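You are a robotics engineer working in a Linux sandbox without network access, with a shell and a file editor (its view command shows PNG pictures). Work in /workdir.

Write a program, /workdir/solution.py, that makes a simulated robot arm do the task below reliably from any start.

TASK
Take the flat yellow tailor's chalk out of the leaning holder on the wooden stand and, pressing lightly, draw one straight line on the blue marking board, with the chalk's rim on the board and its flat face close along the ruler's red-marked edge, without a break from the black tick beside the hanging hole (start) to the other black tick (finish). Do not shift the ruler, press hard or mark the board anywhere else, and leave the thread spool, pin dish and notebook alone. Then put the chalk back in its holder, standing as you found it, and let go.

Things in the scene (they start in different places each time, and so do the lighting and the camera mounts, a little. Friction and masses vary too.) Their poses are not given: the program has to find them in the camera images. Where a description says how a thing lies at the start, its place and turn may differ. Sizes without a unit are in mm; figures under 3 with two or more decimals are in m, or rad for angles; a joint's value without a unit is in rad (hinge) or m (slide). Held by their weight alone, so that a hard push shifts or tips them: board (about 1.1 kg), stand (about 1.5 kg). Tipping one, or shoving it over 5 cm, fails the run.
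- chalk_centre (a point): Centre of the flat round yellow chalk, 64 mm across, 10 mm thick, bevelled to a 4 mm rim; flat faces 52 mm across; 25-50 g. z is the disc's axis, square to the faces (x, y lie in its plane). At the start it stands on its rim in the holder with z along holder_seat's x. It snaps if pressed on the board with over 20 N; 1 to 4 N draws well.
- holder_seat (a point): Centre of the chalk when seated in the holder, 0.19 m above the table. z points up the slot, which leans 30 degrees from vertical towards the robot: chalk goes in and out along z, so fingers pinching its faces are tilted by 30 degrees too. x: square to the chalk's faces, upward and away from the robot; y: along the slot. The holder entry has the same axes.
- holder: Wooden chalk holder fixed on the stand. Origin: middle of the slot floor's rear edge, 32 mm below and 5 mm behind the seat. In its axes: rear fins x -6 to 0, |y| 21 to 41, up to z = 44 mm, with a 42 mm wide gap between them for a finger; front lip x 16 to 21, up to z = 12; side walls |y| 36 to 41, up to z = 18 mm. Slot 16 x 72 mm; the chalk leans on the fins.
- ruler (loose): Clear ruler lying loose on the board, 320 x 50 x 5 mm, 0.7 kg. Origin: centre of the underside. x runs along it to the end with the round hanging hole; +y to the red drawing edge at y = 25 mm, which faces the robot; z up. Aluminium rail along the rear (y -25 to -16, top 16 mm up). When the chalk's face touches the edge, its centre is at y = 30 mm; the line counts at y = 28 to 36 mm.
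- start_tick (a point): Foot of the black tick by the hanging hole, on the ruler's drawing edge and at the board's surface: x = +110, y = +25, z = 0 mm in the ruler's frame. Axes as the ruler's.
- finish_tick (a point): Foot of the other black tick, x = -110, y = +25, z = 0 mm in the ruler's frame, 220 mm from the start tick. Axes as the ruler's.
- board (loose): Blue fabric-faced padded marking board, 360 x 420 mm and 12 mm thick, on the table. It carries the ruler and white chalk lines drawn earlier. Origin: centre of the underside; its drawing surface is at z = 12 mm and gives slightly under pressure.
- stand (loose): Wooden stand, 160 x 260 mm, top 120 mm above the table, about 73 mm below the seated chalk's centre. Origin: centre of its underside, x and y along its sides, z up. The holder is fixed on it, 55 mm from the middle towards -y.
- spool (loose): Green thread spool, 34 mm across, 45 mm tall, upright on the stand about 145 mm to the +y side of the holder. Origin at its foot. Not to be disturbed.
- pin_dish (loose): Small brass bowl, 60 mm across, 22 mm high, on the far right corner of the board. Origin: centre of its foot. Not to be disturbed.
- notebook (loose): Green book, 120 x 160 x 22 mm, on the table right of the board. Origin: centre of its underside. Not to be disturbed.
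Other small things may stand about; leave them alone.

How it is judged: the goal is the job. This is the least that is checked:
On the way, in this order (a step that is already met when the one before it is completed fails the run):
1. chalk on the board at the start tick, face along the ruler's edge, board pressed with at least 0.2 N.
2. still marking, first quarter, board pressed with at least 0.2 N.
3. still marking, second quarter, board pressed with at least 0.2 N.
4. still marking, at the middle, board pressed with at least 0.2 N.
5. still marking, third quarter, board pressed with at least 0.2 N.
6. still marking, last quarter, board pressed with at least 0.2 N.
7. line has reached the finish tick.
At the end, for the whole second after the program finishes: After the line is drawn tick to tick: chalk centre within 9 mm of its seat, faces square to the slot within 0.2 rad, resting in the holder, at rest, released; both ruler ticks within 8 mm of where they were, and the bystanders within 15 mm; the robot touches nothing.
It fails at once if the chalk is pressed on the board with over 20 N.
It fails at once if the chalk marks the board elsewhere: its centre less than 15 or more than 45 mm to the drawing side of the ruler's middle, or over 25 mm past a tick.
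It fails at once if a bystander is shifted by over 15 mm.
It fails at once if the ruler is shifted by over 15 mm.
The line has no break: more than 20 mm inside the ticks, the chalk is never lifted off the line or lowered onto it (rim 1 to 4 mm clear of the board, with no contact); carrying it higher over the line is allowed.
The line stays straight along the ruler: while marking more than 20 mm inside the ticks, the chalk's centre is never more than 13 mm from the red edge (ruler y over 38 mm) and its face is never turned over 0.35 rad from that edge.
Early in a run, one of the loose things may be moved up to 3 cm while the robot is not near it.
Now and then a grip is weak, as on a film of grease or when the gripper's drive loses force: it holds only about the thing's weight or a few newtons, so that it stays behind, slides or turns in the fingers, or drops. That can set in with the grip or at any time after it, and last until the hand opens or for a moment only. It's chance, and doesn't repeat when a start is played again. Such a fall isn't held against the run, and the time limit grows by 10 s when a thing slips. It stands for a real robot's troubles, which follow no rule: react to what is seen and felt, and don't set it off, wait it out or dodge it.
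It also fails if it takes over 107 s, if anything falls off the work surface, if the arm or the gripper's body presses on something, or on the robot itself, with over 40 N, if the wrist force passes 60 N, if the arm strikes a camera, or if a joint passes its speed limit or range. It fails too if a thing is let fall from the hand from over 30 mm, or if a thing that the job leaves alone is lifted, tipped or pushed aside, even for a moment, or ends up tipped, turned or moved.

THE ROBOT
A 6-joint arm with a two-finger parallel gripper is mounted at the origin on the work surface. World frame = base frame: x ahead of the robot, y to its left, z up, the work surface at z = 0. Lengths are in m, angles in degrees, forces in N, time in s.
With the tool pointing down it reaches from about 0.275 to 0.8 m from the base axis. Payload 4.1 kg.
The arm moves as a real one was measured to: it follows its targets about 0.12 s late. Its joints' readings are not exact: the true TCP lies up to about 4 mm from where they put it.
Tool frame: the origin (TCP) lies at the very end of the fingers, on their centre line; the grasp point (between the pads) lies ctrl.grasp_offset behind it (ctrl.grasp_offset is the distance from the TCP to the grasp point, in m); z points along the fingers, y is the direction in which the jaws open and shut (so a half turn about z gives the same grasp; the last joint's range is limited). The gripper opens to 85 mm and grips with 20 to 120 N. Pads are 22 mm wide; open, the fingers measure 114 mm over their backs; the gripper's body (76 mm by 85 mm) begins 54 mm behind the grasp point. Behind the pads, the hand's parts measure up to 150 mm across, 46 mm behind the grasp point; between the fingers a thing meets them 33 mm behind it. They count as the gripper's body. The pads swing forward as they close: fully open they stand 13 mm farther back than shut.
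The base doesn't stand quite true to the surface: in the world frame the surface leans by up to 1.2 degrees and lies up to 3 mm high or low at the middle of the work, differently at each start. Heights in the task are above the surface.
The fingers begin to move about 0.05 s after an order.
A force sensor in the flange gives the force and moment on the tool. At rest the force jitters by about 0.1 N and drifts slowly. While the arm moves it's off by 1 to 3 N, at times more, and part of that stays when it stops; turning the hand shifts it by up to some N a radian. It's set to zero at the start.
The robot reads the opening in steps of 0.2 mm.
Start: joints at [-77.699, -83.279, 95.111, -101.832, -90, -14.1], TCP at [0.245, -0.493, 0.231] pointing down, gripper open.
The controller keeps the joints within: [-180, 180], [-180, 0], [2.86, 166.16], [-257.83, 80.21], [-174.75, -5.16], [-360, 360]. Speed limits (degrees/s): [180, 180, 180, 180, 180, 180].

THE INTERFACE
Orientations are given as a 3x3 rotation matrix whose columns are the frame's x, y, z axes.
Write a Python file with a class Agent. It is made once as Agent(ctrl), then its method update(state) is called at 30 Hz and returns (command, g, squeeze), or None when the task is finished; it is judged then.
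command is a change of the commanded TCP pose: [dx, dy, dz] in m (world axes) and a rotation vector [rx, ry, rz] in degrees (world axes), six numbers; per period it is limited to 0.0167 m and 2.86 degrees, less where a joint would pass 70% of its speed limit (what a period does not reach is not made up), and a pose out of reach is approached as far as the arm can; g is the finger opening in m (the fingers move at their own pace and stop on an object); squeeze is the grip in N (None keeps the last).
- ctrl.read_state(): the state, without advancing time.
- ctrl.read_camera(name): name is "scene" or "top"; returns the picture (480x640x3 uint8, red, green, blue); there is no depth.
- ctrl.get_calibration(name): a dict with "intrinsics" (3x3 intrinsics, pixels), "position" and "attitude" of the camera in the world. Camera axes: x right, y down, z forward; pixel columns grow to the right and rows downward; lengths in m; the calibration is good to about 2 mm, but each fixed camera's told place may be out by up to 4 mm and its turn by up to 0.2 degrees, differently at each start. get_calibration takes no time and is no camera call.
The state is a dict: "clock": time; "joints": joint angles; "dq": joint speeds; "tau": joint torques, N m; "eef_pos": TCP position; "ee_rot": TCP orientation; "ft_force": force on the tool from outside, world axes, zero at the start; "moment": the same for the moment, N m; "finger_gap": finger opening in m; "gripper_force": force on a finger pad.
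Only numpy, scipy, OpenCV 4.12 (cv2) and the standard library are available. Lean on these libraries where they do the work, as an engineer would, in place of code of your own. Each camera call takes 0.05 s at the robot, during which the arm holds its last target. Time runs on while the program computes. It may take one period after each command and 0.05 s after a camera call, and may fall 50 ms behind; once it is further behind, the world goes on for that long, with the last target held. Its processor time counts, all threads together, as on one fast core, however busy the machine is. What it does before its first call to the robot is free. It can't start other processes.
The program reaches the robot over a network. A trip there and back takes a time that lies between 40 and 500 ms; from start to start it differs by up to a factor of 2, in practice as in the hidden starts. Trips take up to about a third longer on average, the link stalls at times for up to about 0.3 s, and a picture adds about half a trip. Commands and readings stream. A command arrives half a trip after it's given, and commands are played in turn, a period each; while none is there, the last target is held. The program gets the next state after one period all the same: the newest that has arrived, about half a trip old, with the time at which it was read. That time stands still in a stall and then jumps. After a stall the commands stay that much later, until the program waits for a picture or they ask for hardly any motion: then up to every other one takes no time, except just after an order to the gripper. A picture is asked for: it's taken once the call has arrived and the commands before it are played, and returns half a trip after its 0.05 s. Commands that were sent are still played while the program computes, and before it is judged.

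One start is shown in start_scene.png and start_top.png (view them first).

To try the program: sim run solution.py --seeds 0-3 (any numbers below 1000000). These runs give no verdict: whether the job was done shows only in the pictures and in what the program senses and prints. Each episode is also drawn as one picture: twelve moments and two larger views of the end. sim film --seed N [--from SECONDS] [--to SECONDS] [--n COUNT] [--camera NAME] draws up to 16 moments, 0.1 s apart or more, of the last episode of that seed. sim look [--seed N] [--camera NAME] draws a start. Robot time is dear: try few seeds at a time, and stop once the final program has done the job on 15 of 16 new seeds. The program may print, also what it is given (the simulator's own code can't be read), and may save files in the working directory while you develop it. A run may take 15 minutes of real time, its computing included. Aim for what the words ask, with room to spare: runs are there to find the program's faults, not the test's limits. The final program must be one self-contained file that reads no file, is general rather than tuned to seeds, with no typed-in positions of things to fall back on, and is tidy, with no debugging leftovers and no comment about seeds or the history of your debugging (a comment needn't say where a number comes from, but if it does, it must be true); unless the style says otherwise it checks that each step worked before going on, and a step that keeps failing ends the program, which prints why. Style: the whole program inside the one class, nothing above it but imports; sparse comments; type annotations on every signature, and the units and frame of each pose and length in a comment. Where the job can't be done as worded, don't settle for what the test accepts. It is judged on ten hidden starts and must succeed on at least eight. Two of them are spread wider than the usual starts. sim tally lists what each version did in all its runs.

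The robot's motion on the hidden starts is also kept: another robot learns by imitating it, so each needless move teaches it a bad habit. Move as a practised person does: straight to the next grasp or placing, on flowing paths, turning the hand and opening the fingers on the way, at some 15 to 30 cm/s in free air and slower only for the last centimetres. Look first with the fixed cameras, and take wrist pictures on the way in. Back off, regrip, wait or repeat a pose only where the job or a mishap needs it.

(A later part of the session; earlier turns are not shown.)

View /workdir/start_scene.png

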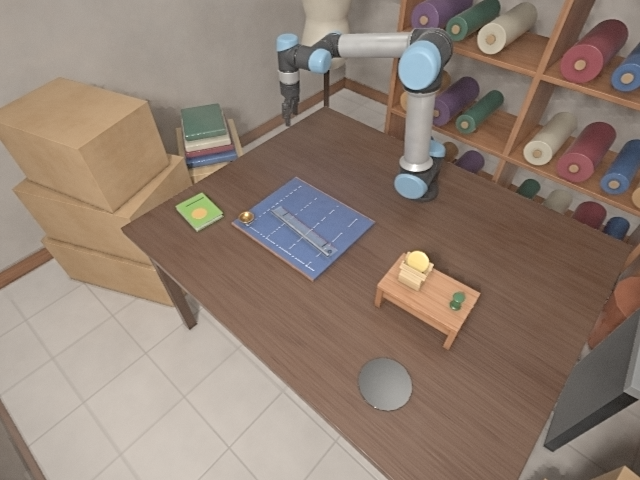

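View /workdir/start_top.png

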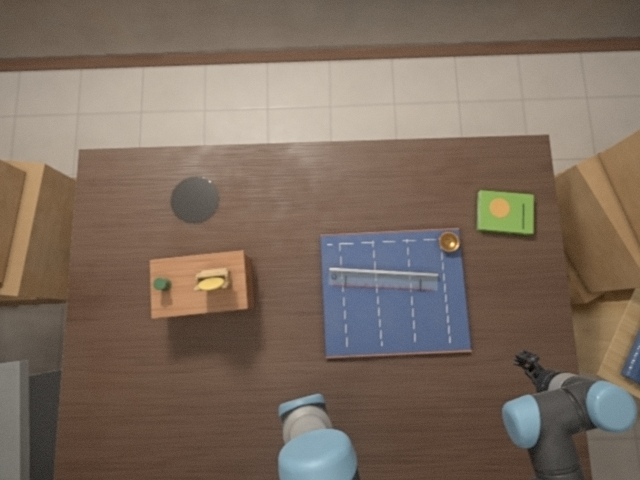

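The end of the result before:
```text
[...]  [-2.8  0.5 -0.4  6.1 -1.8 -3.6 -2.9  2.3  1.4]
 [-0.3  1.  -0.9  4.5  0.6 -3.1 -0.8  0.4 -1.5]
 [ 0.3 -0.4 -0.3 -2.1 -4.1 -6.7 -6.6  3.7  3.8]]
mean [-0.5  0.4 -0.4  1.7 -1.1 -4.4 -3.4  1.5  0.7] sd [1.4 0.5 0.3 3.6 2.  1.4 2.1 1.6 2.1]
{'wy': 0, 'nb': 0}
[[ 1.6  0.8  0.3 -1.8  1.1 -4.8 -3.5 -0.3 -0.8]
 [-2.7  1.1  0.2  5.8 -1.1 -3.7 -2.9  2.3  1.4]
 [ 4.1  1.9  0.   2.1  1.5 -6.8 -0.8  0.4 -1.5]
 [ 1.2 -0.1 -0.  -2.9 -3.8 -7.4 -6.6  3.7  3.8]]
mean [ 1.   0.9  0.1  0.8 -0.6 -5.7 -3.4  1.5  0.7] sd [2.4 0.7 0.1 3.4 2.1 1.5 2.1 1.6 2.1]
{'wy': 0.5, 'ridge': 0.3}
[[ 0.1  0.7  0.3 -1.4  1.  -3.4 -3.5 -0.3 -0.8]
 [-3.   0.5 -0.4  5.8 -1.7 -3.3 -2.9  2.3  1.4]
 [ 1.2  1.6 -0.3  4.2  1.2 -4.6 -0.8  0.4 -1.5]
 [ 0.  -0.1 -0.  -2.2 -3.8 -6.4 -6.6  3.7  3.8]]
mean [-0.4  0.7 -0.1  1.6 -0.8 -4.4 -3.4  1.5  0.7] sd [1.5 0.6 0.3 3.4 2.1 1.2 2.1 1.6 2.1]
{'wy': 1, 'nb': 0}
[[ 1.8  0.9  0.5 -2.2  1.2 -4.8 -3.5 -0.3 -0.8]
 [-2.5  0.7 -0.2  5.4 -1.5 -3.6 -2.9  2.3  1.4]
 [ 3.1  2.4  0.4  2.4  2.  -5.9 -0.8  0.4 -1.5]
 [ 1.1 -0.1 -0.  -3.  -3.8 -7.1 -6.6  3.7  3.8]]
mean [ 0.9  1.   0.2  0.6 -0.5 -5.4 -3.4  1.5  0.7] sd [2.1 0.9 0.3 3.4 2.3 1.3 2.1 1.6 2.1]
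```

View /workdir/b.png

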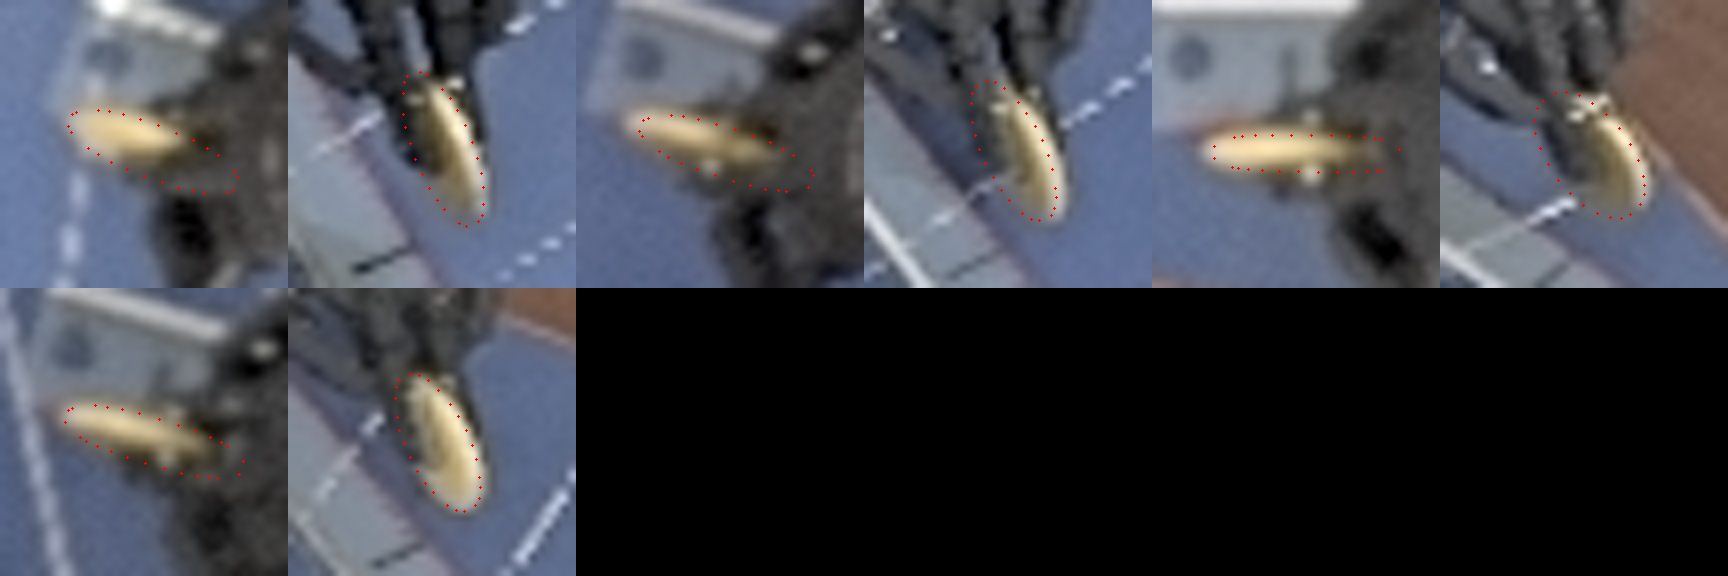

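```bash
cd /workdir; cat > solution.py <<'E'
import itertools
from collections import deque
from collections.abc import Callable, Generator, Sequence
from typing import Any

import cv2
import numpy as np
from scipy.interpolate import BPoly
from scipy.optimize import least_squares
from scipy.spatial.transform import Rotation


class Agent:
    """Takes the chalk from its holder, rules a line with it and puts it back.

    Lengths are in m, angles in rad and forces in N, in the world frame unless a comment says otherwise.
    A planar pose is (x, y, yaw) in the world frame. A rotation is a 3x3 matrix of axes in the world frame.
    """

    Camera = tuple[np.ndarray, np.ndarray, np.ndarray]  # intrinsics (px), position (m, world), attitude
    Images = dict[str, np.ndarray]
    Leg = tuple[np.ndarray, np.ndarray, float]  # TCP position (m, world), TCP rotation, speed (m/s)
    Steps = Generator[None, None, Any]  # yields once per control period

    class Failure(Exception):
        """The job can't go on."""

    class Mishap(Exception):
        """A step went wrong; the job can go on once the chalk is found again."""

    DT = 1 / 30  # s
    CAMERAS = ("top", "scene")
    UP = np.array([0.0, 0.0, 1.0])
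    TRIES = 4

    RADIUS, THICKNESS = 0.032, 0.010  # m, chalk
    PROFILE = ((0.0, 0.005), (0.026, 0.005), (0.032, 0.002), (0.032, -0.002), (0.026, -0.005), (0.0, -0.005))  # m, chalk frame: r, z
    LEAN = np.radians(30)  # slot from vertical
    SEAT = np.array([-0.0117, -0.055, 0.193])  # m, stand frame
    STAND_TOP = np.array([0.08, 0.13, 0.12])  # m, stand frame, a corner of the top
    BOARD_Z, RULER_Z = 0.012, 0.017  # m above the table, upper faces
    TICK_X, HOLE_X, RED_Y = 0.110, 0.145, 0.024  # m, ruler frame
    LINE_X, LINE_Y = 0.112, 0.032  # m, ruler frame, the chalk's centre at the start of the line

    FREE_SPEED, NEAR_SPEED, DRAW_SPEED = 0.28, 0.10, 0.05  # m/s
    TURN_SPEED = 0.9  # rad/s
    OPEN, WIDE = 0.034, 0.080  # m between the pads, around the chalk's faces and around its rim
    SQUEEZE = 60.0  # N
    BITE = 0.007  # m along tool z, fingertips past the chalk's centre
    PLAY = 0.0025  # m along holder x, held chalk clear of the fins
    CLEAR = 0.065  # m along holder z, where the hand stops to look
    HOVER = 0.028  # m along world z, rim above the board where the hand stops to look
    PULL = np.radians(30)  # the hand leans towards the finish, so both cameras see the chalk
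    SCOOP = np.radians(40)  # the hand's lean when it takes a fallen chalk by the rim
    PRESS = 2.5  # N on the board
    LEVER = 0.28  # m along tool z, from the moment's reference point to the chalk
    BOARD_GIVE, ARM_GIVE = 0.00009, 0.00006  # m/N along world z

    def __init__(self, ctrl: Any) -> None:
        self.ctrl = ctrl
        calibrations = {name: ctrl.get_calibration(name) for name in self.CAMERAS}
        self.told = {n: (c["intrinsics"], c["position"], c["attitude"]) for n, c in calibrations.items()}
        self.cams = dict(self.told)
        self.state = ctrl.read_state()
        self.wrenches: deque[np.ndarray] = deque(maxlen=8)
        self.stale = 0  # periods without a new reading
        self.lag = 0.0  # s from a command to the reading that shows it
        self.pos, self.rot = self.state["eef_pos"].copy(), self.state["ee_rot"].copy()  # commanded TCP, m, world
        self.home = self.sent = self.pos, self.rot
        self.step = np.zeros(3)  # m, world, the last commanded move
        self.gap = 0.085  # m, commanded opening
        self.held = 0.0  # m, width of what the fingers hold
        self.drawn = False
        self.table = np.zeros(3)  # surface height (m) at the middle of the work, slopes along world x and y
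        self.middle = np.zeros(2)  # m, world xy
        self.stand, self.ruler = np.zeros(3), np.zeros(3)  # planar poses, as the cameras see them
        self.slot_bias = 0.0  # m along holder x, seat as felt less seat as seen
        self.images: dict[str, np.ndarray] = {}
        self.previous: dict[str, np.ndarray] = {}
        self.job = self._job()

    def update(self, state: dict[str, Any]) -> tuple[np.ndarray, float, float] | None:
        self.stale = self.stale + 1 if state["clock"] <= self.state["clock"] else 0
        self._sense(state)
        try:
            if state["finger_gap"] < self.held - 0.006:
                self.held = 0.0
                self.job.throw(self.Mishap("the chalk slipped out of the fingers"))
            else:
                next(self.job)
        except StopIteration:
            return None
        except self.Failure as reason:
            print(f"Stopped: {reason}.")
            return None
        self.step = self.pos - self.sent[0]
        turn = Rotation.from_matrix(self.rot @ self.sent[1].T).as_rotvec(degrees=True)
        self.sent = self.pos, self.rot
        return np.r_[self.step, turn], self.gap, self.SQUEEZE

    # The job

    def _job(self) -> Steps:
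        clock = self.state["clock"]
        self._look()
        self.lag = (self.state["clock"] - clock) / 3 + 0.22  # two pictures take about three round trips
        self._survey()
        for attempt in range(self.TRIES):
            try:
                if attempt:
                    yield from self._recover()
                if not self.drawn:
                    yield from self._pick()
                    yield from self._draw()
                    yield from self._put_back()
                print("Done: the line is drawn and the chalk is back in its holder.")
                return
            except self.Mishap as mishap:
                print(f"Mishap: {mishap}.")
        raise self.Failure(f"{self.TRIES} tries went wrong")

    def _pick(self) -> Steps:
        self.gap = self.OPEN
        grasp, rot = self._grasp_pose()
        up = -rot[:, 2]
        above = grasp + self.CLEAR * up
        distance = np.linalg.norm(above - self.pos)
        if distance > 0.005:
            halfway = (self.pos + above) / 2
            if distance > 0.3:  # bow the path away from the base
                halfway[:2] *= max(1.0, 0.5 / np.linalg.norm(halfway[:2]))
            halfway[2] = max(halfway[2], above[2])
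            yield from self._move(self._curve([self.pos, halfway, above + min(distance / 4, 0.065) * up, above], rot))
            yield from self._stop_and_look()
            self._follow_stand()
            self._follow_ruler(self.CAMERAS)
            if not self._is_seated():
                raise self.Mishap("the chalk is not seated in its holder")
        grasp, rot = self._grasp_pose()
        yield from self._move(self._line_up(grasp, rot, -rot[:, 2]) + [(grasp, rot, self.NEAR_SPEED)], 11)
        yield from self._pinch()
        self.slot_bias = (self.pos - self._seat()[0]) @ -rot[:, 1] - self.PLAY

    def _pinch(self) -> Steps:
        """Closes on the chalk's faces; the first touch tells where they are, and the hand centres on them."""
        across, start = -self.rot[:, 1], self.pos
        rest, shift, play, touched = None, 0.0, 0.0, 0  # shift, play: m along holder x
        for _ in range(round(4 / self.DT)):
            gap, pad = self.state["finger_gap"], self.state["gripper_force"]
            self.gap = max(self.gap - 0.022 * self.DT, 0.0)
            if rest is None and gap < self.OPEN - 0.003:
                rest = self._wrench(2)
            if rest is not None and not self.stale and (touched or pad > 0.05):
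                touched += 1
                if touched == 1:
                    play = (gap - self.THICKNESS) / 2
                elif touched <= 4 and self._side_force(rest) @ across > 0.7:
                    shift = self.PLAY + play
                elif touched == 2:
                    shift = self.PLAY - play
            lacking = shift - (self.pos - start) @ across
            self.pos = self.pos + across * np.clip(lacking, -0.001, 0.001)
            yield
            if pad > 0.6 * self.SQUEEZE and touched > 4 and abs(lacking) < 0.001 or gap < 0.004:
                break
        if abs(self.state["finger_gap"] - self.THICKNESS) > 0.002 or self.state["gripper_force"] < 0.5 * self.SQUEEZE:
            raise self.Mishap("the fingers have no firm hold on the chalk's faces")
        self.gap, self.held = 0.0, self.THICKNESS

    def _draw(self) -> Steps:
        start, axes = self._line()
        rot = self._draw_rotation(axes)
        out = self.pos - 0.05 * self.rot[:, 2]
        hover = start + self.HOVER * self.UP + self.BITE * rot[:, 2]
        arc = [out, out - 0.05 * self.rot[:, 2], np.r_[hover[:2], out[2]], hover]
        yield from self._move([(out, self.rot, 0.12)] + self._curve(arc, rot))
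        yield from self._stop_and_look()
        self._follow_ruler(("scene",))
        reach = self._triangulate([self._fit_held_chalk(name) for name in self.CAMERAS]) - self.pos
        start, axes = self._line()
        landing = start - reach
        if np.linalg.norm((landing - self.pos)[:2]) > 0.012:
            yield from self._move([(landing + self.HOVER * self.UP, self._draw_rotation(axes), self.NEAR_SPEED)], 9)
        rest = self._wrench(1)

        def marks() -> bool:
            pressure = self._pressure(rest, axes, 0.0)
            if pressure < 0.25:
                rest[:] += 0.08 * (self._wrench(1) - rest)
            return pressure > 0.6 and self.pos[2] < landing[2] + 0.012

        if not (yield from self._feel(landing, self._draw_rotation(axes), self.UP, 0.0025, 0.009, 0.0006, marks)):
            raise self.Mishap("the chalk did not press on the board")
        yield from self._stroke(axes, rest)
        self.drawn = True

    def _stroke(self, axes: np.ndarray, rest: np.ndarray) -> Steps:
        """Draws to the finish while a Kalman filter learns the surface's height and slope from the pressure."""
        ahead = -axes[:, 0] * [1, 1, 0] / np.linalg.norm(axes[:2, 0])
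        away = np.cross(ahead, self.UP)
        origin, length = self.pos * [1, 1, 0], 2 * self.LINE_X
        surface = np.array([self.state["eef_pos"][2], -axes[2, 0]])  # TCP's world z at bare contact (m), its slope
        spread = np.diag([0.0003, 0.008]) ** 2
        sent = seen = speed = side = 0.0  # m along the line, m/s, m away from the ruler
        while seen < length - 0.001:
            if not self.stale:
                moved = (self.state["eef_pos"] - origin) @ ahead - seen
                seen += moved
                press = self._pressure(rest, axes, np.clip(seen / 0.001, 0.0, 1.0))
                advance = np.array([[1.0, moved], [0.0, 1.0]])
                surface = advance @ surface
                spread = advance @ spread @ advance.T + np.diag([0.000012**2, 0.01**2 * abs(moved)])
                gain = spread[0] / (spread[0, 0] + 0.0001**2)
                surface += gain * (self.state["eef_pos"][2] + press * self.BOARD_GIVE - surface[0])
                surface[1] = np.clip(surface[1], -0.03, 0.03)
                spread -= np.outer(gain, spread[0])
                if seen > 0.003 and self._side_force(rest) @ away > 0.5:  # give way to the ruler
                    side = min(max(side, (self.state["eef_pos"] - origin) @ away + 0.0008), 0.004)
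            limit = min(self.DRAW_SPEED, 0.015 + 1.4 * max(seen, 0.0), np.sqrt(0.2 * (length - sent)))
            speed = min(speed + 0.05 * self.DT, limit)
            sent = min(sent + speed * self.DT, length)
            height = surface[0] + surface[1] * (sent - seen) - self.PRESS * (self.BOARD_GIVE + self.ARM_GIVE)
            self.pos = origin + sent * ahead + side * away + height * self.UP
            yield

    def _put_back(self) -> Steps:
        seated, rot = self._grasp_pose(0.0)
        up, across = -rot[:, 2], -rot[:, 1]
        above, lifted = seated + self.CLEAR * up, self.pos + 0.02 * self.UP
        arc = [lifted, np.r_[lifted[:2], above[2]], above + 0.07 * up, above]
        yield from self._move([(lifted, self.rot, 0.12)] + self._curve(arc, rot))
        yield from self._stop_and_look()
        expected = self._seat()[0] + self.CLEAR * up + self.PLAY * across
        slip = self._unproject(self.cams["scene"], self._fit_held_chalk("scene"), expected, across) - expected
        self._follow_stand()
        seated, rot = self._grasp_pose(0.0)
        margin = 0.002
        if np.linalg.norm(slip) > 0.004:
            seated, margin = seated - slip, 0.005
        yield from self._set_down(seated, rot, up, margin, self.OPEN)

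    def _set_down(self, seated: np.ndarray, rot: np.ndarray, up: np.ndarray, margin: float, gap: float) -> Steps:
        """Slides the chalk down the slot, lets go and checks it; seated is the expected TCP position (m, world)."""
        if legs := self._line_up(seated, rot, up):
            yield from self._move(legs, 9)
        rest = self._wrench(1)
        yield from self._feel(seated, rot, up, margin, 0.002, 0.002,
                              lambda: (self._wrench(2) - rest)[:3] @ up > 3.0 or np.linalg.norm(self._side_force(rest)) > 3.0)
        self.gap, self.held = gap, 0.0
        yield from self._move([(self.pos + max((self.state["eef_pos"] - self.pos) @ up, 0.0) * up * 0.5, rot, 0.02)], 7)
        yield from self._move([(self.pos - self.CLEAR * rot[:, 2], rot, 0.16)])
        yield from self._stop_and_look()
        if not self._is_seated():
            raise self.Mishap("the chalk is not seated in its holder")

    # After a mishap

    def _recover(self) -> Steps:
        """Frees the hand, finds the chalk and, if it fell, stands it in its holder again."""
        if self.held:
            yield from self._put_back()
            return
        self.gap = self.OPEN
        for share in np.linspace(0.85, 0.0, 6):
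            self.pos = self.pos + share * self.step
            yield
        seat = self._seat()[0]
        if np.linalg.norm(self.pos - seat) < 0.05 or self.pos[2] < 0.1:
            yield from self._move([(self.pos - self.CLEAR * self.rot[:, 2], self.rot, 0.15)])
        earlier = self.images
        yield from self._stop_and_look()
        self._follow_stand()
        if self._is_seated():
            return
        spot = self._find_fallen(earlier)
        if spot is None:
            high = np.r_[self.pos[:2], self.home[0][2] + 0.1]
            yield from self._move(self._curve([self.pos, high, self.home[0]], self.home[1]))
            yield from self._stop_and_look()
            if self._is_seated():
                return
            spot = self._find_fallen(earlier)
        if spot is None:
            raise self.Failure("the fallen chalk is not seen")
        yield from self._scoop(spot)

    def _scoop(self, spot: np.ndarray) -> Steps:
        """Takes the chalk that lies flat on spot (m, world) by its rim and stands it in the holder."""
        seat, axes = self._seat()
        lying = Rotation.from_euler("y", np.pi - self.SCOOP).as_matrix()  # the hand in the chalk's axes
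        tip = 0.011 * np.array([np.cos(self.SCOOP), 0, np.sin(self.SCOOP)])  # m, chalk axes, TCP from the pads' low corner
        swing = np.array([0.006, 0.0105])  # m along tool z, pads behind the TCP on the rim and when wide open
        frame = self._clearest_frame(spot, lying, tip)
        rot = frame @ lying
        if (rot @ self.rot.T).trace() < (rot * [-1, -1, 1] @ self.rot.T).trace():
            lying = lying * [-1, -1, 1]
            rot = frame @ lying
        down = spot + frame @ tip + swing[1] * rot[:, 2]
        self.gap = self.WIDE
        above = down + 0.035 * self.UP
        cruise = max(self.pos[2], seat[2] + 0.08)
        yield from self._move(self._curve([self.pos, np.r_[self.pos[:2], cruise], np.r_[above[:2], cruise], above], rot))
        yield from self._wait(self.lag)
        rest = self._wrench(3)
        if not (yield from self._feel(down, rot, self.UP, 0.008, 0.012, 0.0015,
                                      lambda: np.linalg.norm(self._side_force(rest)) > 1.0)):
            raise self.Mishap("the fingers found no surface beside the chalk")
        closing = self.state["eef_pos"] - (swing[1] - swing[0]) * rot[:, 2] + 0.001 * self.UP
        yield from self._move([(closing, rot, 0.05)], 5)
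        for self.gap in np.linspace(self.WIDE, 0.05, 20):
            yield
        yield from self._wait(self.lag + 0.1)
        if abs(self.state["finger_gap"] - 2 * self.RADIUS) > 0.005:
            raise self.Mishap("the fingers missed the chalk's rim")
        self.held = 2 * self.RADIUS
        standing = np.c_[-axes[:, 2], axes[:, 1], axes[:, 0]]  # the chalk's axes in the slot
        rot = standing @ lying
        seated = seat + (self.slot_bias + self.PLAY + 0.001 - 0.004) * axes[:, 0] + standing @ tip + swing[0] * rot[:, 2]
        above = seated + self.CLEAR * axes[:, 2]
        lifted = self.pos + 0.03 * self.UP
        arc = [lifted, np.r_[lifted[:2], above[2] + 0.08], above + 0.08 * axes[:, 2], above]
        yield from self._move([(lifted, self.rot, 0.1)] + self._curve(arc, rot))
        yield from self._wait(self.lag)
        yield from self._set_down(seated + 0.006 * axes[:, 2], rot, axes[:, 2], 0.006, self.WIDE)

    def _clearest_frame(self, spot: np.ndarray, lying: np.ndarray, tip: np.ndarray) -> np.ndarray:
        """Axes for the chalk lying on spot (m, world) in which the hand keeps clearest of stand, holder and ruler."""
        hand = np.array([(x * w, y * h, z) for x in (-1, 0, 1) for y in (-1, -0.7, 0.7, 1) for w, h, z in (
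            (0.011, 0.05, 0.0), (0.015, 0.06, -0.03), (0.02, 0.075, -0.065), (0.04, 0.045, -0.09),
            (0.045, 0.045, -0.16), (0.06, 0.06, -0.26))])  # m, tool frame
        # Planar pose, then centre and half size (m, own frame).
        boxes = ((self.stand, (0, 0, 0.05), (0.08, 0.13, 0.05 if spot[2] > 0.06 else 0.07)),
                 (self.stand, (0, -0.055, 0.16), (0.035, 0.041, 0.045)), (self.stand, (0, 0.09, 0.14), (0.07, 0.03, 0.025)),
                 (self.ruler, (0, 0, 0.012), (0.16, 0.025, 0.012)))
        facing = self.stand[2] + np.pi

        def merit(turn: float) -> float:
            points = spot + (tip + hand @ lying.T) @ self._axes(facing + turn).T
            room = min(np.linalg.norm(np.maximum(np.abs(
                (points - self._place(pose, np.array([centre]))) @ self._axes(pose[2])) - half, 0), axis=1).min()
                for pose, centre, half in boxes)
            return min(room, 0.018) - 0.002 * abs(turn)

        return self._axes(facing + max(np.radians(np.arange(-180, 180, 10)), key=merit))

    # Poses of the things

    def _axes(self, yaw: float) -> np.ndarray:
        """Axes of a thing that stands on the table."""
        return (Rotation.from_rotvec([self.table[2], -self.table[1], 0]) * Rotation.from_euler("z", yaw)).as_matrix()

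    def _place(self, poses: np.ndarray, points: np.ndarray) -> np.ndarray:
        """World positions (m) of points (m, own frame, z above the table) of a thing at each of the planar poses."""
        x, y, yaw = np.moveaxis(poses, -1, 0)[..., None]
        px, py, pz = points.T
        foot = np.stack([x + np.cos(yaw) * px - np.sin(yaw) * py, y + np.sin(yaw) * px + np.cos(yaw) * py], -1)
        height = self.table[0] + (foot - self.middle) @ self.table[1:] + pz
        return np.concatenate([foot - pz[:, None] * self.table[1:], height[..., None]], -1)

    def _seat(self) -> tuple[np.ndarray, np.ndarray]:
        """Position (m, world) and axes of the holder's seat."""
        lean = Rotation.from_euler("y", -self.LEAN).as_matrix()
        return self._place(self.stand, self.SEAT[None])[0], self._axes(self.stand[2]) @ lean

    def _grasp_pose(self, forward: float = 0.002) -> tuple[np.ndarray, np.ndarray]:
        """TCP position (m, world) and rotation at the seat; forward (m, holder x) lets the rear finger touch first."""
        seat, axes = self._seat()
        return seat + axes @ [self.slot_bias + self.PLAY + forward, 0, -self.BITE], -axes[:, [1, 0, 2]]

    def _line(self) -> tuple[np.ndarray, np.ndarray]:
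        """The chalk's centre (m, world) at the start of the line, and the ruler's axes."""
        start = np.array([[self.LINE_X, self.LINE_Y, self.BOARD_Z + self.RADIUS]])  # m, ruler xy, z above the table
        return self._place(self.ruler, start)[0], self._axes(self.ruler[2])

    def _draw_rotation(self, axes: np.ndarray) -> np.ndarray:
        return axes @ Rotation.from_euler("y", np.pi - self.PULL).as_matrix()

    # Motion and touch

    def _move(self, legs: Sequence[Leg], blend: int = 15) -> Steps:
        """Runs through the legs from rest to rest, rounding corners and speed over blend periods."""
        base = Rotation.from_matrix(self.rot)
        knots = np.array([np.r_[self.pos, 0, 0, 0]] + [
            np.r_[pos, (Rotation.from_matrix(rot) * base.inv()).as_rotvec()] for pos, rot, _ in legs])
        change = np.diff(knots, axis=0)
        spans = np.maximum(np.linalg.norm(change[:, :3], axis=1) / [leg[2] for leg in legs],
                           np.linalg.norm(change[:, 3:], axis=1) / self.TURN_SPEED)
        times = np.r_[0, np.cumsum(spans + 1e-6)] / self.DT
        ticks = np.arange(2 - blend, times[-1] + blend)
        window = np.hanning(blend + 2)[1:-1]
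        path = np.stack([np.convolve(np.interp(ticks, times, k), window / window.sum(), "valid") for k in knots.T], 1)
        for point in path:
            self.pos, self.rot = point[:3], (Rotation.from_rotvec(point[3:]) * base).as_matrix()
            yield

    def _curve(self, controls: Sequence[np.ndarray], rot: np.ndarray) -> list[Leg]:
        """Legs along a Bezier curve (control points in m, world), turning the hand to rot on the way."""
        points = BPoly(np.array(controls)[:, None], [0, 1])(np.linspace(0, 1, 30))
        travelled = np.cumsum(np.linalg.norm(np.diff(points, axis=0), axis=1)) + 1e-9
        share = travelled / travelled[-1]
        turn = Rotation.from_matrix(rot @ self.rot.T).as_rotvec()
        rots = Rotation.from_rotvec(np.outer(share**2 * (3 - 2 * share), turn)).as_matrix() @ self.rot
        speeds = np.minimum(self.FREE_SPEED, 0.12 + 3 * np.minimum(travelled, travelled[-1] - travelled))
        return list(zip(points[1:], rots, speeds))

    def _line_up(self, goal: np.ndarray, rot: np.ndarray, up: np.ndarray) -> list[Leg]:
        """A leg onto the line through goal (m, world) along up, if the hand is off it."""
        if np.linalg.norm(np.cross(goal - self.pos, up)) < 0.005:
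            return []
        return [(goal + (self.CLEAR - 0.005) * up, rot, self.NEAR_SPEED)]

    def _feel(self, goal: np.ndarray, rot: np.ndarray, up: np.ndarray, margin: float, beyond: float, overrun: float,
              touches: Callable[[], bool]) -> Steps:
        """Comes down along -up on goal (m, world) until touches() holds; returns whether it did.

        From margin before the goal to beyond past it, the arm overruns a contact only by overrun (all m along up).
        """
        first = height = (self.pos - goal) @ up
        aside, turn = self.pos - goal - first * up, Rotation.from_matrix(self.rot @ rot.T).as_rotvec()
        speed = 0.0
        while not touches():
            if height <= -beyond:
                return False
            speed = min(speed + 0.4 * self.DT, self.NEAR_SPEED, max(overrun, 1.1 * (height - margin)) / self.lag)
            if self.stale < 3 or height > 0.02:
                height -= speed * self.DT
            left = np.clip(2 * height / first - 1, 0.0, 1.0)
            left = left**2 * (3 - 2 * left)
            self.pos, self.rot = goal + height * up + left * aside, Rotation.from_rotvec(left * turn).as_matrix() @ rot
            yield
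        return True

    def _wait(self, seconds: float) -> Steps:
        for _ in range(round(seconds / self.DT)):
            yield

    def _sense(self, state: dict[str, Any]) -> None:
        self.state = state
        self.wrenches.append(np.r_[state["ft_force"], state["moment"]])

    def _wrench(self, count: int) -> np.ndarray:
        """Force (N) and moment (N m), world axes, averaged over the newest readings."""
        return np.mean(list(self.wrenches)[-count:], axis=0)

    def _side_force(self, rest: np.ndarray) -> np.ndarray:
        """Force (N, world) across the fingertips, taken from the moment, which is far steadier than the force."""
        return np.cross((self._wrench(1) - rest)[3:], self.rot[:, 2]) / self.LEVER

    def _pressure(self, rest: np.ndarray, axes: np.ndarray, sliding: float) -> float:
        """Force (N) of the chalk on the board, from the moment; sliding (0 to 1) allows for the rim's drag."""
        lever = self.LEVER * np.sin(self.PULL) + 0.35 * sliding * (self.LEVER * np.cos(self.PULL) + self.RADIUS)
        return float((rest - self._wrench(1))[3:] @ axes[:, 1] / lever)

    # Seeing

    def _look(self) -> None:
        self.previous = self.images
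        self.images = {name: self.ctrl.read_camera(name).astype(np.float32) for name in self.CAMERAS}
        self.wrenches.clear()
        self._sense(self.ctrl.read_state())

    def _stop_and_look(self) -> Steps:
        yield from self._wait(0.07)
        self._look()
        if np.linalg.norm(self.state["eef_pos"] - self.pos) > 0.003:  # the arm did not get where it was sent
            self.pos, self.rot = self.sent = self.state["eef_pos"].copy(), self.state["ee_rot"].copy()
        if self.state["finger_gap"] < self.held - 0.006:
            self.held = 0.0
            raise self.Mishap("the chalk slipped out of the fingers")

    def _survey(self) -> None:
        """Finds stand and ruler, then adjusts them, the table's plane and both cameras to agree with the pictures."""
        chalk, strip = self._rough_chalk(), self._rough_ruler()
        fits, yaw, turns = {}, 0.0, 20
        for name in self.CAMERAS:
            seat = self._unproject(self.cams[name], self._yellow_centre(name, chalk), chalk, self.UP)
            pivot = self._search(lambda p: self._stand_score((name,), self._about_seat(p)), np.r_[seat[:2], yaw],
                                 (0.003, 0.003, 0.035), (2, 2, turns), 6)[0]
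            strip, match = self._fit_ruler((name,), strip, 8)
            fits[name], yaw, turns = (self._about_seat(pivot[None])[0], strip), pivot[2], 0.5
            if self._stand_score((name,), fits[name][0][None])[0] < 0.2 or match < 0.15:
                raise self.Failure(f"the {name} camera does not show the stand and the ruler clearly")
        corners = self.STAND_TOP * [[-1, 0.5, 1], [0, -1, 1]]  # m, stand frame
        ticks = np.array([[x, self.RED_Y, self.RULER_Z] for x in (-self.TICK_X, self.TICK_X)])  # m, ruler frame

        def landmarks(name: str, stand: np.ndarray, ruler: np.ndarray) -> np.ndarray:
            return self._project(self.cams[name], np.vstack([self._place(stand, corners), self._place(ruler, ticks)]))

        seen = np.array([landmarks(name, *fits[name]) for name in self.CAMERAS])
        noise = np.array([[0.25, 0.25, 0.12, 0.12], [0.4, 0.4, 0.3, 0.3]])[..., None]  # px
        # Expected errors: each camera's place (m) and turn, the table's plane, the stand's and the ruler's pose.
        scale = np.r_[([0.0025] * 3 + [0.002] * 3) * 2, 0.002, 0.011, 0.011, [0.1] * 6]
        self.middle = (chalk[:2] + strip[:2]) / 2

        def misfit(unknowns: np.ndarray) -> np.ndarray:
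            top, scene, self.table, stand_fix, ruler_fix = np.split(unknowns * scale, [6, 12, 15, 18])
            self.stand, self.ruler = fits["top"][0] + stand_fix, fits["top"][1] + ruler_fix
            for name, fix in zip(self.CAMERAS, (top, scene)):
                k, pos, rot = self.told[name]
                self.cams[name] = k, pos + fix[:3], cv2.Rodrigues(fix[3:])[0] @ rot
            model = np.array([landmarks(name, self.stand, self.ruler) for name in self.CAMERAS])
            return np.r_[((model - seen) / noise).ravel(), unknowns]

        misfit(least_squares(misfit, np.zeros(len(scale)), max_nfev=3).x)

    def _follow_stand(self) -> None:
        """Finds the stand again if its edges are no longer where they were."""
        def score(poses: np.ndarray) -> np.ndarray:
            return self._stand_score(self.CAMERAS, poses)

        pose, match = self._search(score, self.stand, (0.005, 0.005, 0.045), (7, 7, 4), 6)
        if match > 1.15 * score(self.stand[None])[0] and np.abs((pose - self.stand) * [1, 1, 0.05]).max() > 0.0015:
            self.stand = pose

    def _follow_ruler(self, names: Sequence[str]) -> None:
        pose, match = self._fit_ruler(names, self.ruler, 13)
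        if match < 0.15:
            raise self.Failure("the ruler is not seen any more")
        if np.abs((pose - self.ruler) * [1, 1, self.TICK_X]).max() > (0.001 if "top" in names else 0.003):
            self.ruler = pose

    def _is_seated(self) -> bool:
        seat, axes = self._seat()
        face = seat + np.array([[0.005, y, z] for y in (-0.012, 0, 0.012) for z in (-0.01, 0.002, 0.014)]) @ axes.T
        if np.median(self._yellowness(self._sample(self.images["scene"], self._project(self.cams["scene"], face)[None]))) < 0.035:
            return False
        centre = self._unproject(self.cams["scene"], self._yellow_centre("scene", seat), seat, axes[:, 0])
        return bool(np.linalg.norm(centre - seat) < 0.009)

    def _rough_chalk(self) -> np.ndarray:
        """The spot (m, world) at seat height that both cameras see as yellow."""
        grid = np.stack(np.meshgrid(np.arange(0.15, 0.9, 0.004), np.arange(-0.3, 0.7, 0.004), self.SEAT[2:]), -1)[:, :, 0]
        views = [self._yellowness(self._sample(self.images[n], self._project(self.cams[n], grid))) for n in self.CAMERAS]
        _, peak, _, (col, row) = cv2.minMaxLoc(cv2.blur(np.minimum(*views), (5, 9)))
        if peak < 0.02:
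            raise self.Failure("no chalk is seen in the holder")
        return grid[row, col]

    def _yellow_centre(self, name: str, guess: np.ndarray) -> np.ndarray:
        """Middle pixel of the yellow patch near guess (m, world)."""
        grid = self._project(self.cams[name], guess) + np.stack(np.meshgrid(*[np.arange(-20, 21)] * 2), -1)
        yellow = self._yellowness(self._sample(self.images[name], grid))
        return grid[yellow >= 0.5 * np.percentile(yellow, 97)].mean(0)

    def _find_fallen(self, earlier: Images) -> np.ndarray | None:
        """The spot (m, world) that the chalk lies on: a patch in the top camera that is newly yellow."""
        cam = self.cams["top"]
        old = cv2.dilate((self._yellowness(earlier["top"]) > 0.03).astype(np.uint8), np.ones((3, 3)))
        yellow = (self._yellowness(self.images["top"]) > 0.04).astype(np.uint8)
        count, labels, stats, centres = cv2.connectedComponentsWithStats(cv2.morphologyEx(yellow, cv2.MORPH_OPEN, np.ones((5, 5))))
        fresh = np.bincount(labels[old == 0], minlength=count)[1:]
        if count < 2 or fresh.max() < 120:
            return None
        label = 1 + fresh.argmax()
        red, _, blue = np.median(earlier["top"][labels == label], axis=0)
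        stand, axes = self._place(self.stand, np.zeros((1, 3)))[0], self._axes(self.stand[2])
        for height in (self.STAND_TOP[2], self.BOARD_Z if blue > 1.1 * red else 0.0):
            plane = stand + (height + 0.007) * axes[:, 2]
            spot = self._unproject(cam, centres[label], plane, axes[:, 2]) - 0.007 * axes[:, 2]
            if (np.abs((spot - stand) @ axes) < self.STAND_TOP + [0, 0, 1]).all():
                break
        width = np.sqrt(stats[label, cv2.CC_STAT_AREA] * 4 / np.pi) * np.linalg.norm(spot - cam[1]) / cam[0][0, 0]
        return spot if abs(width - 2 * self.RADIUS) < 0.011 and 0.25 < np.linalg.norm(spot[:2]) < 0.8 else None

    def _fit_held_chalk(self, name: str) -> np.ndarray:
        """Pixel of the held chalk's centre, from matching a drawing of it to the picture's yellow-blue channel."""
        cam, rot = self.cams[name], self.rot
        centre = self.pos - self.BITE * rot[:, 2]
        half, fine = 19, 4  # px around the centre, samples per px
        size = (2 * half + 1) * fine
        corner = self._project(cam, centre) - half
        view = (cam[1] - centre) / np.linalg.norm(cam[1] - centre)

        def fill(canvas: np.ndarray, points: np.ndarray, value: Sequence[float]) -> np.ndarray:  # m, tool axes, from centre
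            pixels = (self._project(cam, centre + points @ rot.T) - corner) * fine + fine // 2
            return cv2.fillConvexPoly(canvas, cv2.convexHull(np.round(pixels * 16).astype(np.int32)), value, shift=4)

        def soften(plane: np.ndarray, sigma: float) -> np.ndarray:
            return cv2.GaussianBlur(plane, (0, 0), sigma * fine)[fine // 2::fine, fine // 2::fine].reshape(-1, *plane.shape[2:])

        chalk = np.zeros((size, size, 4), np.float32)  # coverage and surface normal
        for (r0, h0), (r1, h1) in itertools.pairwise(self.PROFILE):
            for a, b in itertools.pairwise(np.linspace(0, 2 * np.pi, 33)):
                normal = np.array([(h0 - h1) * np.cos((a + b) / 2), r1 - r0, (h0 - h1) * np.sin((a + b) / 2)])
                if rot @ normal @ view > 0:
                    facet = np.array([(r * np.cos(t), h, r * np.sin(t)) for r, h in ((r0, h0), (r1, h1)) for t in (a, b)])
                    fill(chalk, facet, (1.0, *normal / np.linalg.norm(normal)))
        chalk[..., 1:] -= chalk[..., :1] * chalk[chalk[..., 0] > 0, 1:].mean(0)
        near = np.sign(rot[:, 1] @ view)
        far_pad, *blocks = [np.array(list(itertools.product(*box))) for box in (
            ((-0.011, 0.011), (-0.005 * near, -0.013 * near), (self.BITE, -0.05)),
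            ((-0.011, 0.011), (0.005 * near, 0.013 * near), (self.BITE, -0.05)),
            ((-0.02, 0.02), (-0.05, 0.05), (-0.042, -0.1)), ((-0.038, 0.038), (-0.04, 0.04), (-0.066, -0.12)))]
        hand = fill(np.zeros((size, size), np.float32), far_pad, (1.0,)) * (1 - chalk[..., 0])
        for block in blocks:
            fill(hand, block, (1.0,))

        blur = 1.7  # px, of the cameras' colour
        grid = corner + np.stack(np.meshgrid(*[np.arange(2 * half + 1)] * 2), -1).reshape(-1, 2)
        shown = soften(chalk * (1 - hand[..., None]), blur)
        yellow = self._yellowness(self.images[name])
        template = shown[:, 0] - shown[:, 0].mean()
        shift, match = self._search(lambda s: self._sample(yellow, grid + s[:, None]) @ template / (template @ template),
                                    (0, 0), (2, 2), (5, 5), 3)
        if match < 0.04:
            raise self.Mishap(f"the {name} camera does not show the chalk in the fingers")

        # The chalk's shading is free, and the background is the earlier picture's, possibly in shadow.
        weight = (soften(chalk[..., 0], 2.5) > 0.03) * np.exp(-4 * soften(hand, 1.85))
        used = weight > 0.05
        basis = (np.c_[shown, soften(hand, blur)] * weight[:, None])[used]
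        ridge = np.diag([0, 0.015, 0.015, 0.015, 0.003]) * (basis[:, 0] @ basis[:, 0])
        solver = np.linalg.solve(basis.T @ basis + ridge, basis.T)
        free = 1 - soften(np.maximum(chalk[..., 0], hand), blur)[used]
        now, before = (images[name] @ np.float32([0.5, 0.5, -1.0]) for images in (self.images, self.previous))

        def score(shifts: np.ndarray) -> np.ndarray:
            pixels = grid[used] + shifts[:, None]
            seen, back = (v - v @ solver.T @ basis.T for v in (
                self._sample(now, pixels) * weight[used], self._sample(before, pixels) * weight[used] * free))
            light = np.clip((seen * back).sum(1) / (back * back).sum(1), 0.6, 1.1)
            return -((seen - light[:, None] * back) ** 2).mean(1)

        return corner + half + self._search(score, shift, (0.7, 0.7), (3, 3), 5)[0]

    def _about_seat(self, pivots: np.ndarray) -> np.ndarray:
        """The stand's planar poses from the seat's (x, y, yaw), world frame."""
        return np.c_[self._place(pivots, -self.SEAT[None] * [1, 1, 0])[:, 0, :2], pivots[:, 2]]

    def _stand_score(self, names: Sequence[str], poses: np.ndarray) -> np.ndarray:
        """How well the edges of the stand's top show at each planar pose; edges with a side face in view are left out."""
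        total = 0.0
        for name in names:
            sides = [[-1, 0, 0], [1, 0, 0], [0, 1, 0]] if name == "top" else [[-1, 0, 0], [0, -1, 0]]
            outward = np.repeat(sides, 18, axis=0)
            along = np.cross(self.UP, outward) * np.tile(np.linspace(-0.9, 0.9, 18), len(sides))[:, None]
            edge = (outward + along + self.UP) * self.STAND_TOP  # m, stand frame
            inner, outer = (self._sample(self.images[name], self._project(self.cams[name], self._place(poses, edge + d * outward)))
                            for d in (-0.0025, 0.0025))
            step = inner - outer
            total += (np.tanh((step[..., 0] - step[..., 2]) / 25) + np.tanh(np.abs(step[..., 1]) / 40)).mean(1) / 2
        return total / len(names)

    def _rough_ruler(self) -> np.ndarray:
        """Planar pose of the pale strip on the blue board in the top camera, its +y towards the robot."""
        red, green, blue = cv2.split(self.images["top"])
        blueness = (blue - red) / (red + green + blue + 1)
        mask = cv2.morphologyEx((blueness > 0.05).astype(np.uint8), cv2.MORPH_CLOSE, np.ones((7, 7)))
        outlines = cv2.findContours(mask, cv2.RETR_EXTERNAL, cv2.CHAIN_APPROX_SIMPLE)[0]
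        if not outlines:
            raise self.Failure("the board is not seen")
        board = cv2.fillConvexPoly(np.zeros_like(mask), cv2.convexHull(max(outlines, key=cv2.contourArea)), 1)
        board = cv2.erode(board, np.ones((5, 5))) > 0
        pale = board & (blueness < 0.7 * np.median(blueness[board])) & (blueness > -0.03)
        pale = cv2.morphologyEx(pale.astype(np.uint8), cv2.MORPH_OPEN, np.ones((7, 7)))
        count, labels, stats, _ = cv2.connectedComponentsWithStats(pale)
        if count < 2:
            raise self.Failure("the ruler is not seen")
        pixels = np.argwhere(labels == 1 + stats[1:, cv2.CC_STAT_AREA].argmax())[:, ::-1].astype(float)
        points = self._unproject(self.cams["top"], pixels, self.RULER_Z * self.UP, self.UP)[:, :2]
        centre, along = points.mean(0), np.linalg.eigh(np.cov(points.T))[1][:, 1]
        along = along * np.sign(along[1] * centre[0] - along[0] * centre[1])
        return np.r_[centre, np.arctan2(along[1], along[0])]

    def _fit_ruler(self, names: Sequence[str], pose: np.ndarray, count: int) -> tuple[np.ndarray, float]:
        """The ruler's planar pose near pose, and the match: across from the red edge, along from ticks and hole."""
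        red, grey = ({n: self.images[n] @ np.float32(mix) for n in names} for mix in ((1, -1, 0), (0.3, 0.59, 0.11)))

        def shifted(moves: np.ndarray) -> np.ndarray:  # moves: x, y (m, ruler frame) and yaw
            return np.c_[self._place(pose, moves * [1, 1, 0])[:, :2], pose[2] + moves[:, 2]]

        def read(planes: dict[str, np.ndarray], moves: np.ndarray, xs: np.ndarray, ys: np.ndarray) -> np.ndarray:
            points = self._place(shifted(moves), np.stack(np.meshgrid(xs, ys, [self.RULER_Z]), -1).reshape(-1, 3))
            values = np.mean([self._sample(planes[n], self._project(self.cams[n], points)) for n in names], axis=0)
            return values.reshape(len(moves), len(ys), len(xs))

        def edge_score(moves: np.ndarray) -> np.ndarray:
            xs = np.linspace(-0.14, 0.14, 70)
            v = read(red, moves, xs, self.RED_Y + np.array([-0.009, -0.002, 0.002, 0.009]))
            w = read(grey, moves, xs, self.RED_Y + np.array([-0.0025, 0.0025]))
            return (np.tanh((v[:, 1] + v[:, 2] - v[:, 0] - v[:, 3]) / 40) + 0.4 * np.tanh((w[:, 0] - w[:, 1]) / 30)).mean(1)

        def mark_score(moves: np.ndarray) -> np.ndarray:
            xs = np.add.outer([-self.TICK_X, self.TICK_X], [-0.005, 0, 0.005]).ravel()
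            v = read(grey, moves, xs, np.linspace(0, 0.018, 8)).mean(1).reshape(-1, 2, 3)
            hole = read(grey, moves, self.HOLE_X + np.array([-0.011, -0.005, 0.005, 0.011]), np.linspace(-0.003, 0.003, 3))
            ticks = np.tanh((np.minimum(v[..., 0], v[..., 2]) - v[..., 1]) / 25).sum(1)
            return (ticks + np.tanh(hole.mean(1) @ [[1, 0], [-1, 0], [0, -1], [0, 1]] / 25).mean(1)) / 3

        move, edge = self._search(edge_score, (0, 0, 0), (0, 0.003, 0.025), (0, count, 6), 7)
        pose = shifted(move[None])[0]
        move, marks = self._search(mark_score, (0, 0, 0), (0.001, 0, 0), (3 * count, 0, 0), 3)
        return shifted(move[None])[0], min(edge, marks)

    def _triangulate(self, pixels: Sequence[np.ndarray]) -> np.ndarray:
        """The point (m, world) seen at one pixel of each camera."""
        views = [k @ np.c_[rot.T, -rot.T @ pos] for k, pos, rot in (self.cams[name] for name in self.CAMERAS)]
        point = cv2.triangulatePoints(*views, *(np.reshape(p, (2, 1)) for p in pixels))[:, 0]
        return point[:3] / point[3]

    @staticmethod
    def _search(score: Callable[[np.ndarray], np.ndarray], guess: Sequence[float], steps: Sequence[float],
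                counts: Sequence[float], levels: int) -> tuple[np.ndarray, float]:
        """Maximises score within counts steps of guess, then on ever finer grids around the best."""
        best, value = np.array(guess, float), -np.inf
        for level in range(levels):
            reach = counts if level == 0 else np.sign(counts)
            trials = best + np.array(list(itertools.product(*[np.arange(-n, n + 1) for n in reach]))) * steps / 2**level
            values = score(trials)
            best, value = trials[values.argmax()], float(values.max())
        return best, value

    @staticmethod
    def _yellowness(image: np.ndarray) -> np.ndarray:
        red, green, blue = cv2.split(image)
        return (green - blue - np.maximum(red - green, 4 * (green - red))) / (red + green + blue + 30)

    @staticmethod
    def _sample(image: np.ndarray, pixels: np.ndarray) -> np.ndarray:
        return cv2.remap(image, pixels.astype(np.float32), None, cv2.INTER_LINEAR, borderMode=cv2.BORDER_REPLICATE)

    @staticmethod
    def _project(cam: Camera, points: np.ndarray) -> np.ndarray:
        """Pixels of points (m, world)."""
        k, pos, rot = cam
        scaled = (points - pos) @ (rot @ k.T)
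        return scaled[..., :2] / scaled[..., 2:]

    @staticmethod
    def _unproject(cam: Camera, pixels: np.ndarray, point: np.ndarray, normal: np.ndarray) -> np.ndarray:
        """Where the pixels' rays meet the plane through point (m, world) with this normal."""
        k, pos, rot = cam
        rays = np.insert(pixels, 2, 1.0, axis=-1) @ np.linalg.inv(k).T @ rot.T
        return pos + rays * ((point - pos) @ normal / (rays @ normal))[..., None]
E
cat > t5.py <<'E'
import pickle,glob,time,numpy as np
from solution import Agent
class C:
    def __init__(s,d): s.d=d
    def get_calibration(s,n): return s.d[n+'_cal']
    def read_state(s): return dict(eef_pos=np.zeros(3),ee_rot=np.eye(3))
if __name__=='__main__':
  for f in sorted(glob.glob('data/g*')):
    d=pickle.load(open(f,'rb')); a=Agent(C(d)); t=time.process_time()
    a.images={n:d[n][0].astype('f4') for n in a.CAMERAS}; a._survey(); t=time.process_time()-t
    s,ax=a._seat()
    print((s*1e3).round(1),(a.ruler*[1e3,1e3,57.3]).round(1),(a.table*1e3).round(1),round(t,2),[a._stand_score((n,),a.stand[None]).round(2)[0].item() for n in a.CAMERAS],a._is_seated(),[((a._unproject(a.cams[n],a._yellow_centre(n,s),s,a.UP)-s)[:2]*1e3).round(1).tolist() for n in a.CAMERAS])
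E
cat > t8.py <<'E'
from t6 import *
import time,sys
from fit2 import err
E=[]
for f in sorted(glob.glob('runs/*')):
    d,a=load(f); P=d['pics']
    if len(P)<5: continue
    def at(i):
        a.previous=a.images; a.images=fl(P[i]); a.pos,a.rot=P[i]['st']['eef_pos'],P[i]['st']['ee_rot']
    at(0); a._survey(); s0,r0=a.stand.copy(),a.ruler.copy()
    at(1); t=time.process_time(); a._follow_stand(); a._follow_ruler(a.CAMERAS); ok=a._is_seated(); t1=time.process_time()-t
    at(2); t=time.process_time(); a._follow_ruler(('scene',)); c=a._triangulate([a._fit_held_chalk(n) for n in a.CAMERAS]); t2=time.process_time()-t
    e=err(a,d,P[2],c) if 'p1' in d['info'] else np.r_[(d['info']['touch']+c-a.pos-a._line()[0])[2]*1e3,np.nan,np.nan]; E.append(e); no=a._is_seated(); ih=(c-a.pos)@a.rot*1e3
    at(3); s,ax=a._seat(); a._follow_stand()
    G=[l for l in d['log'] if l['tag']=='_pinch'][-1]['cmd']; ex=s+a.pos-G+ax[:,0]*.0025
    slip=(a._unproject(a.cams['scene'],a._fit_held_chalk('scene'),ex,ax[:,0])-ex)@ax
    at(4); print(f,e.round(1),'ih',ih.round(1),'slip',(slip*1e3).round(1),ok,no,a._is_seated(),((a.stand-s0)*1e3).round(1),((a.ruler-r0)*1e3).round(1),round(t1,2),round(t2,2))
print(np.nanmean(E,0),np.nanstd(E,0))
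E
export OMP_NUM_THREADS=1; python3 t5.py; python3 t8.py
```

```text
[505.9 198.2 196.6] [ 498.4 -210.5   88.9] [ 1.4  1.6 10.5] 0.11 [0.6700000166893005, 0.44999998807907104] True [[-0.5, -2.0], [-4.5, -4.2]]
[457.7 259.1 194.3] [ 635.3 -137.5   68. ] [ 0.3 -3.2  3.4] 0.09 [0.7099999785423279, 0.47999998927116394] True [[2.5, 0.6], [-2.2, -0.5]]
[377.4 285.5 196.5] [ 569.7 -167.3   75.2] [ 0.9 -8.1  8. ] 0.15 [0.5899999737739563, 0.44999998807907104] True [[0.1, 0.5], [-6.0, -0.1]]
[589.1 180.9 194.6] [ 533.6 -222.7   43.7] [ 0.  -1.2  7.9] 0.15 [0.6399999856948853, 0.550000011920929] True [[1.5, -0.5], [-2.3, -0.7]]
[491.8 341.7 189.5] [ 637.5 -230.5   80.7] [-0.5 10.5 -8. ] 0.15 [0.6000000238418579, 0.47999998927116394] True [[1.5, -0.4], [-3.0, -0.2]]
[474.7 377.7 196.3] [ 585.  -274.    44.6] [ 0.5 -5.4  7.6] 0.15 [0.6600000262260437, 0.5099999904632568] True [[1.1, -0.3], [-3.0, -0.6]]
[556.6 352.5 197.4] [ 571.1 -187.4   73.1] [ 0.6 -1.5 13.9] 0.15 [0.550000011920929, 0.550000011920929] True [[1.6, -0.4], [-2.2, -1.8]]
[519.9 254.1 192.6] [ 528.5 -249.9   69.9] [ 0.1  0.8 -2. ] 0.09 [0.6499999761581421, 0.46000000834465027] True [[2.0, 4.1], [-4.7, 0.7]]
[526.5 211.2 193.8] [ 513.3 -148.    99.1] [0.1 0.5 3.9] 0.09 [0.699999988079071, 0.46000000834465027] True [[1.9, 2.7], [-2.1, -0.3]]
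[567.8 192.1 193.3] [ 533.9 -159.6   74.7] [ 0.8  6.  -3.6] 0.09 [0.6200000047683716, 0.4000000059604645] True [[4.7, 1.1], [-1.0, -0.9]]
[500.1 136.3 195.4] [ 613.1 -233.6   95.1] [ 0.8 -4.3  7.3] 0.09 [0.5, 0.5400000214576721] True [[0.3, -2.1], [-5.0, -1.7]]
[526.6 163.1 191. ] [ 414.7 -226.7   77.4] [-0.7  0.2 -6.6] 0.09 [0.6499999761581421, 0.3499999940395355] True [[-0.3, 1.8], [-3.4, -2.8]]
[593.6 184.3 194.1] [ 529.4 -245.5   74.4] [ 0.4 11.6  1.3] 0.09 [0.47999998927116394, 0.5] True [[1.9, -0.2], [-1.5, -2.8]]
[435.8 166.  192.6] [ 520.7 -204.1   78.1] [-0.3 -0.9 -0.4] 0.09 [0.6899999976158142, 0.5] True [[0.6, -2.0], [-5.1, -3.5]]
[489.5 329.1 191.1] [ 607.8 -104.4   98.2] [-0.4  3.3 -6.1] 0.09 [0.5400000214576721, 0.4699999988079071] True [[1.1, 2.1], [-1.8, -0.7]]
[603.3 178.7 195. ] [ 489.5 -259.6   56.8] [1.  9.  2.4] 0.09 [0.5400000214576721, 0.44999998807907104] True [[3.1, -0.5], [0.4, -3.1]]
runs/121497_215447.pkl [0.5 0.7 0. ] ih [ -1.6   0.7 -10.9] slip [-0.  -0.2  2.4] True False True [0. 0. 0.] [0. 0. 0.] 0.08 0.07
runs/490251_215438.pkl [ 2.3  0.5 -0.5] ih [ -0.6  -1.5 -12.4] slip [-0.  -2.2  1.5] True False True [0. 0. 0.] [0. 0. 0.] 0.08 0.08
runs/627790_215437.pkl [ 2.2  0.7 -0.5] ih [  0.9   0.6 -11. ] slip [ 0.  -3.   1.2] True False True [0. 0. 0.] [0. 0. 0.] 0.08 0.07
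runs/824464_215438.pkl [ 2.4 -0.8 -0.6] ih [ -5.4  -4.3 -14.3] slip [-0.  -1.6  1.5] True False True [0. 0. 0.] [0. 0. 0.] 0.08 0.07
[ 1.84005768  0.27589341 -0.38173567] [0.77379036 0.59930493 0.23500817]
```

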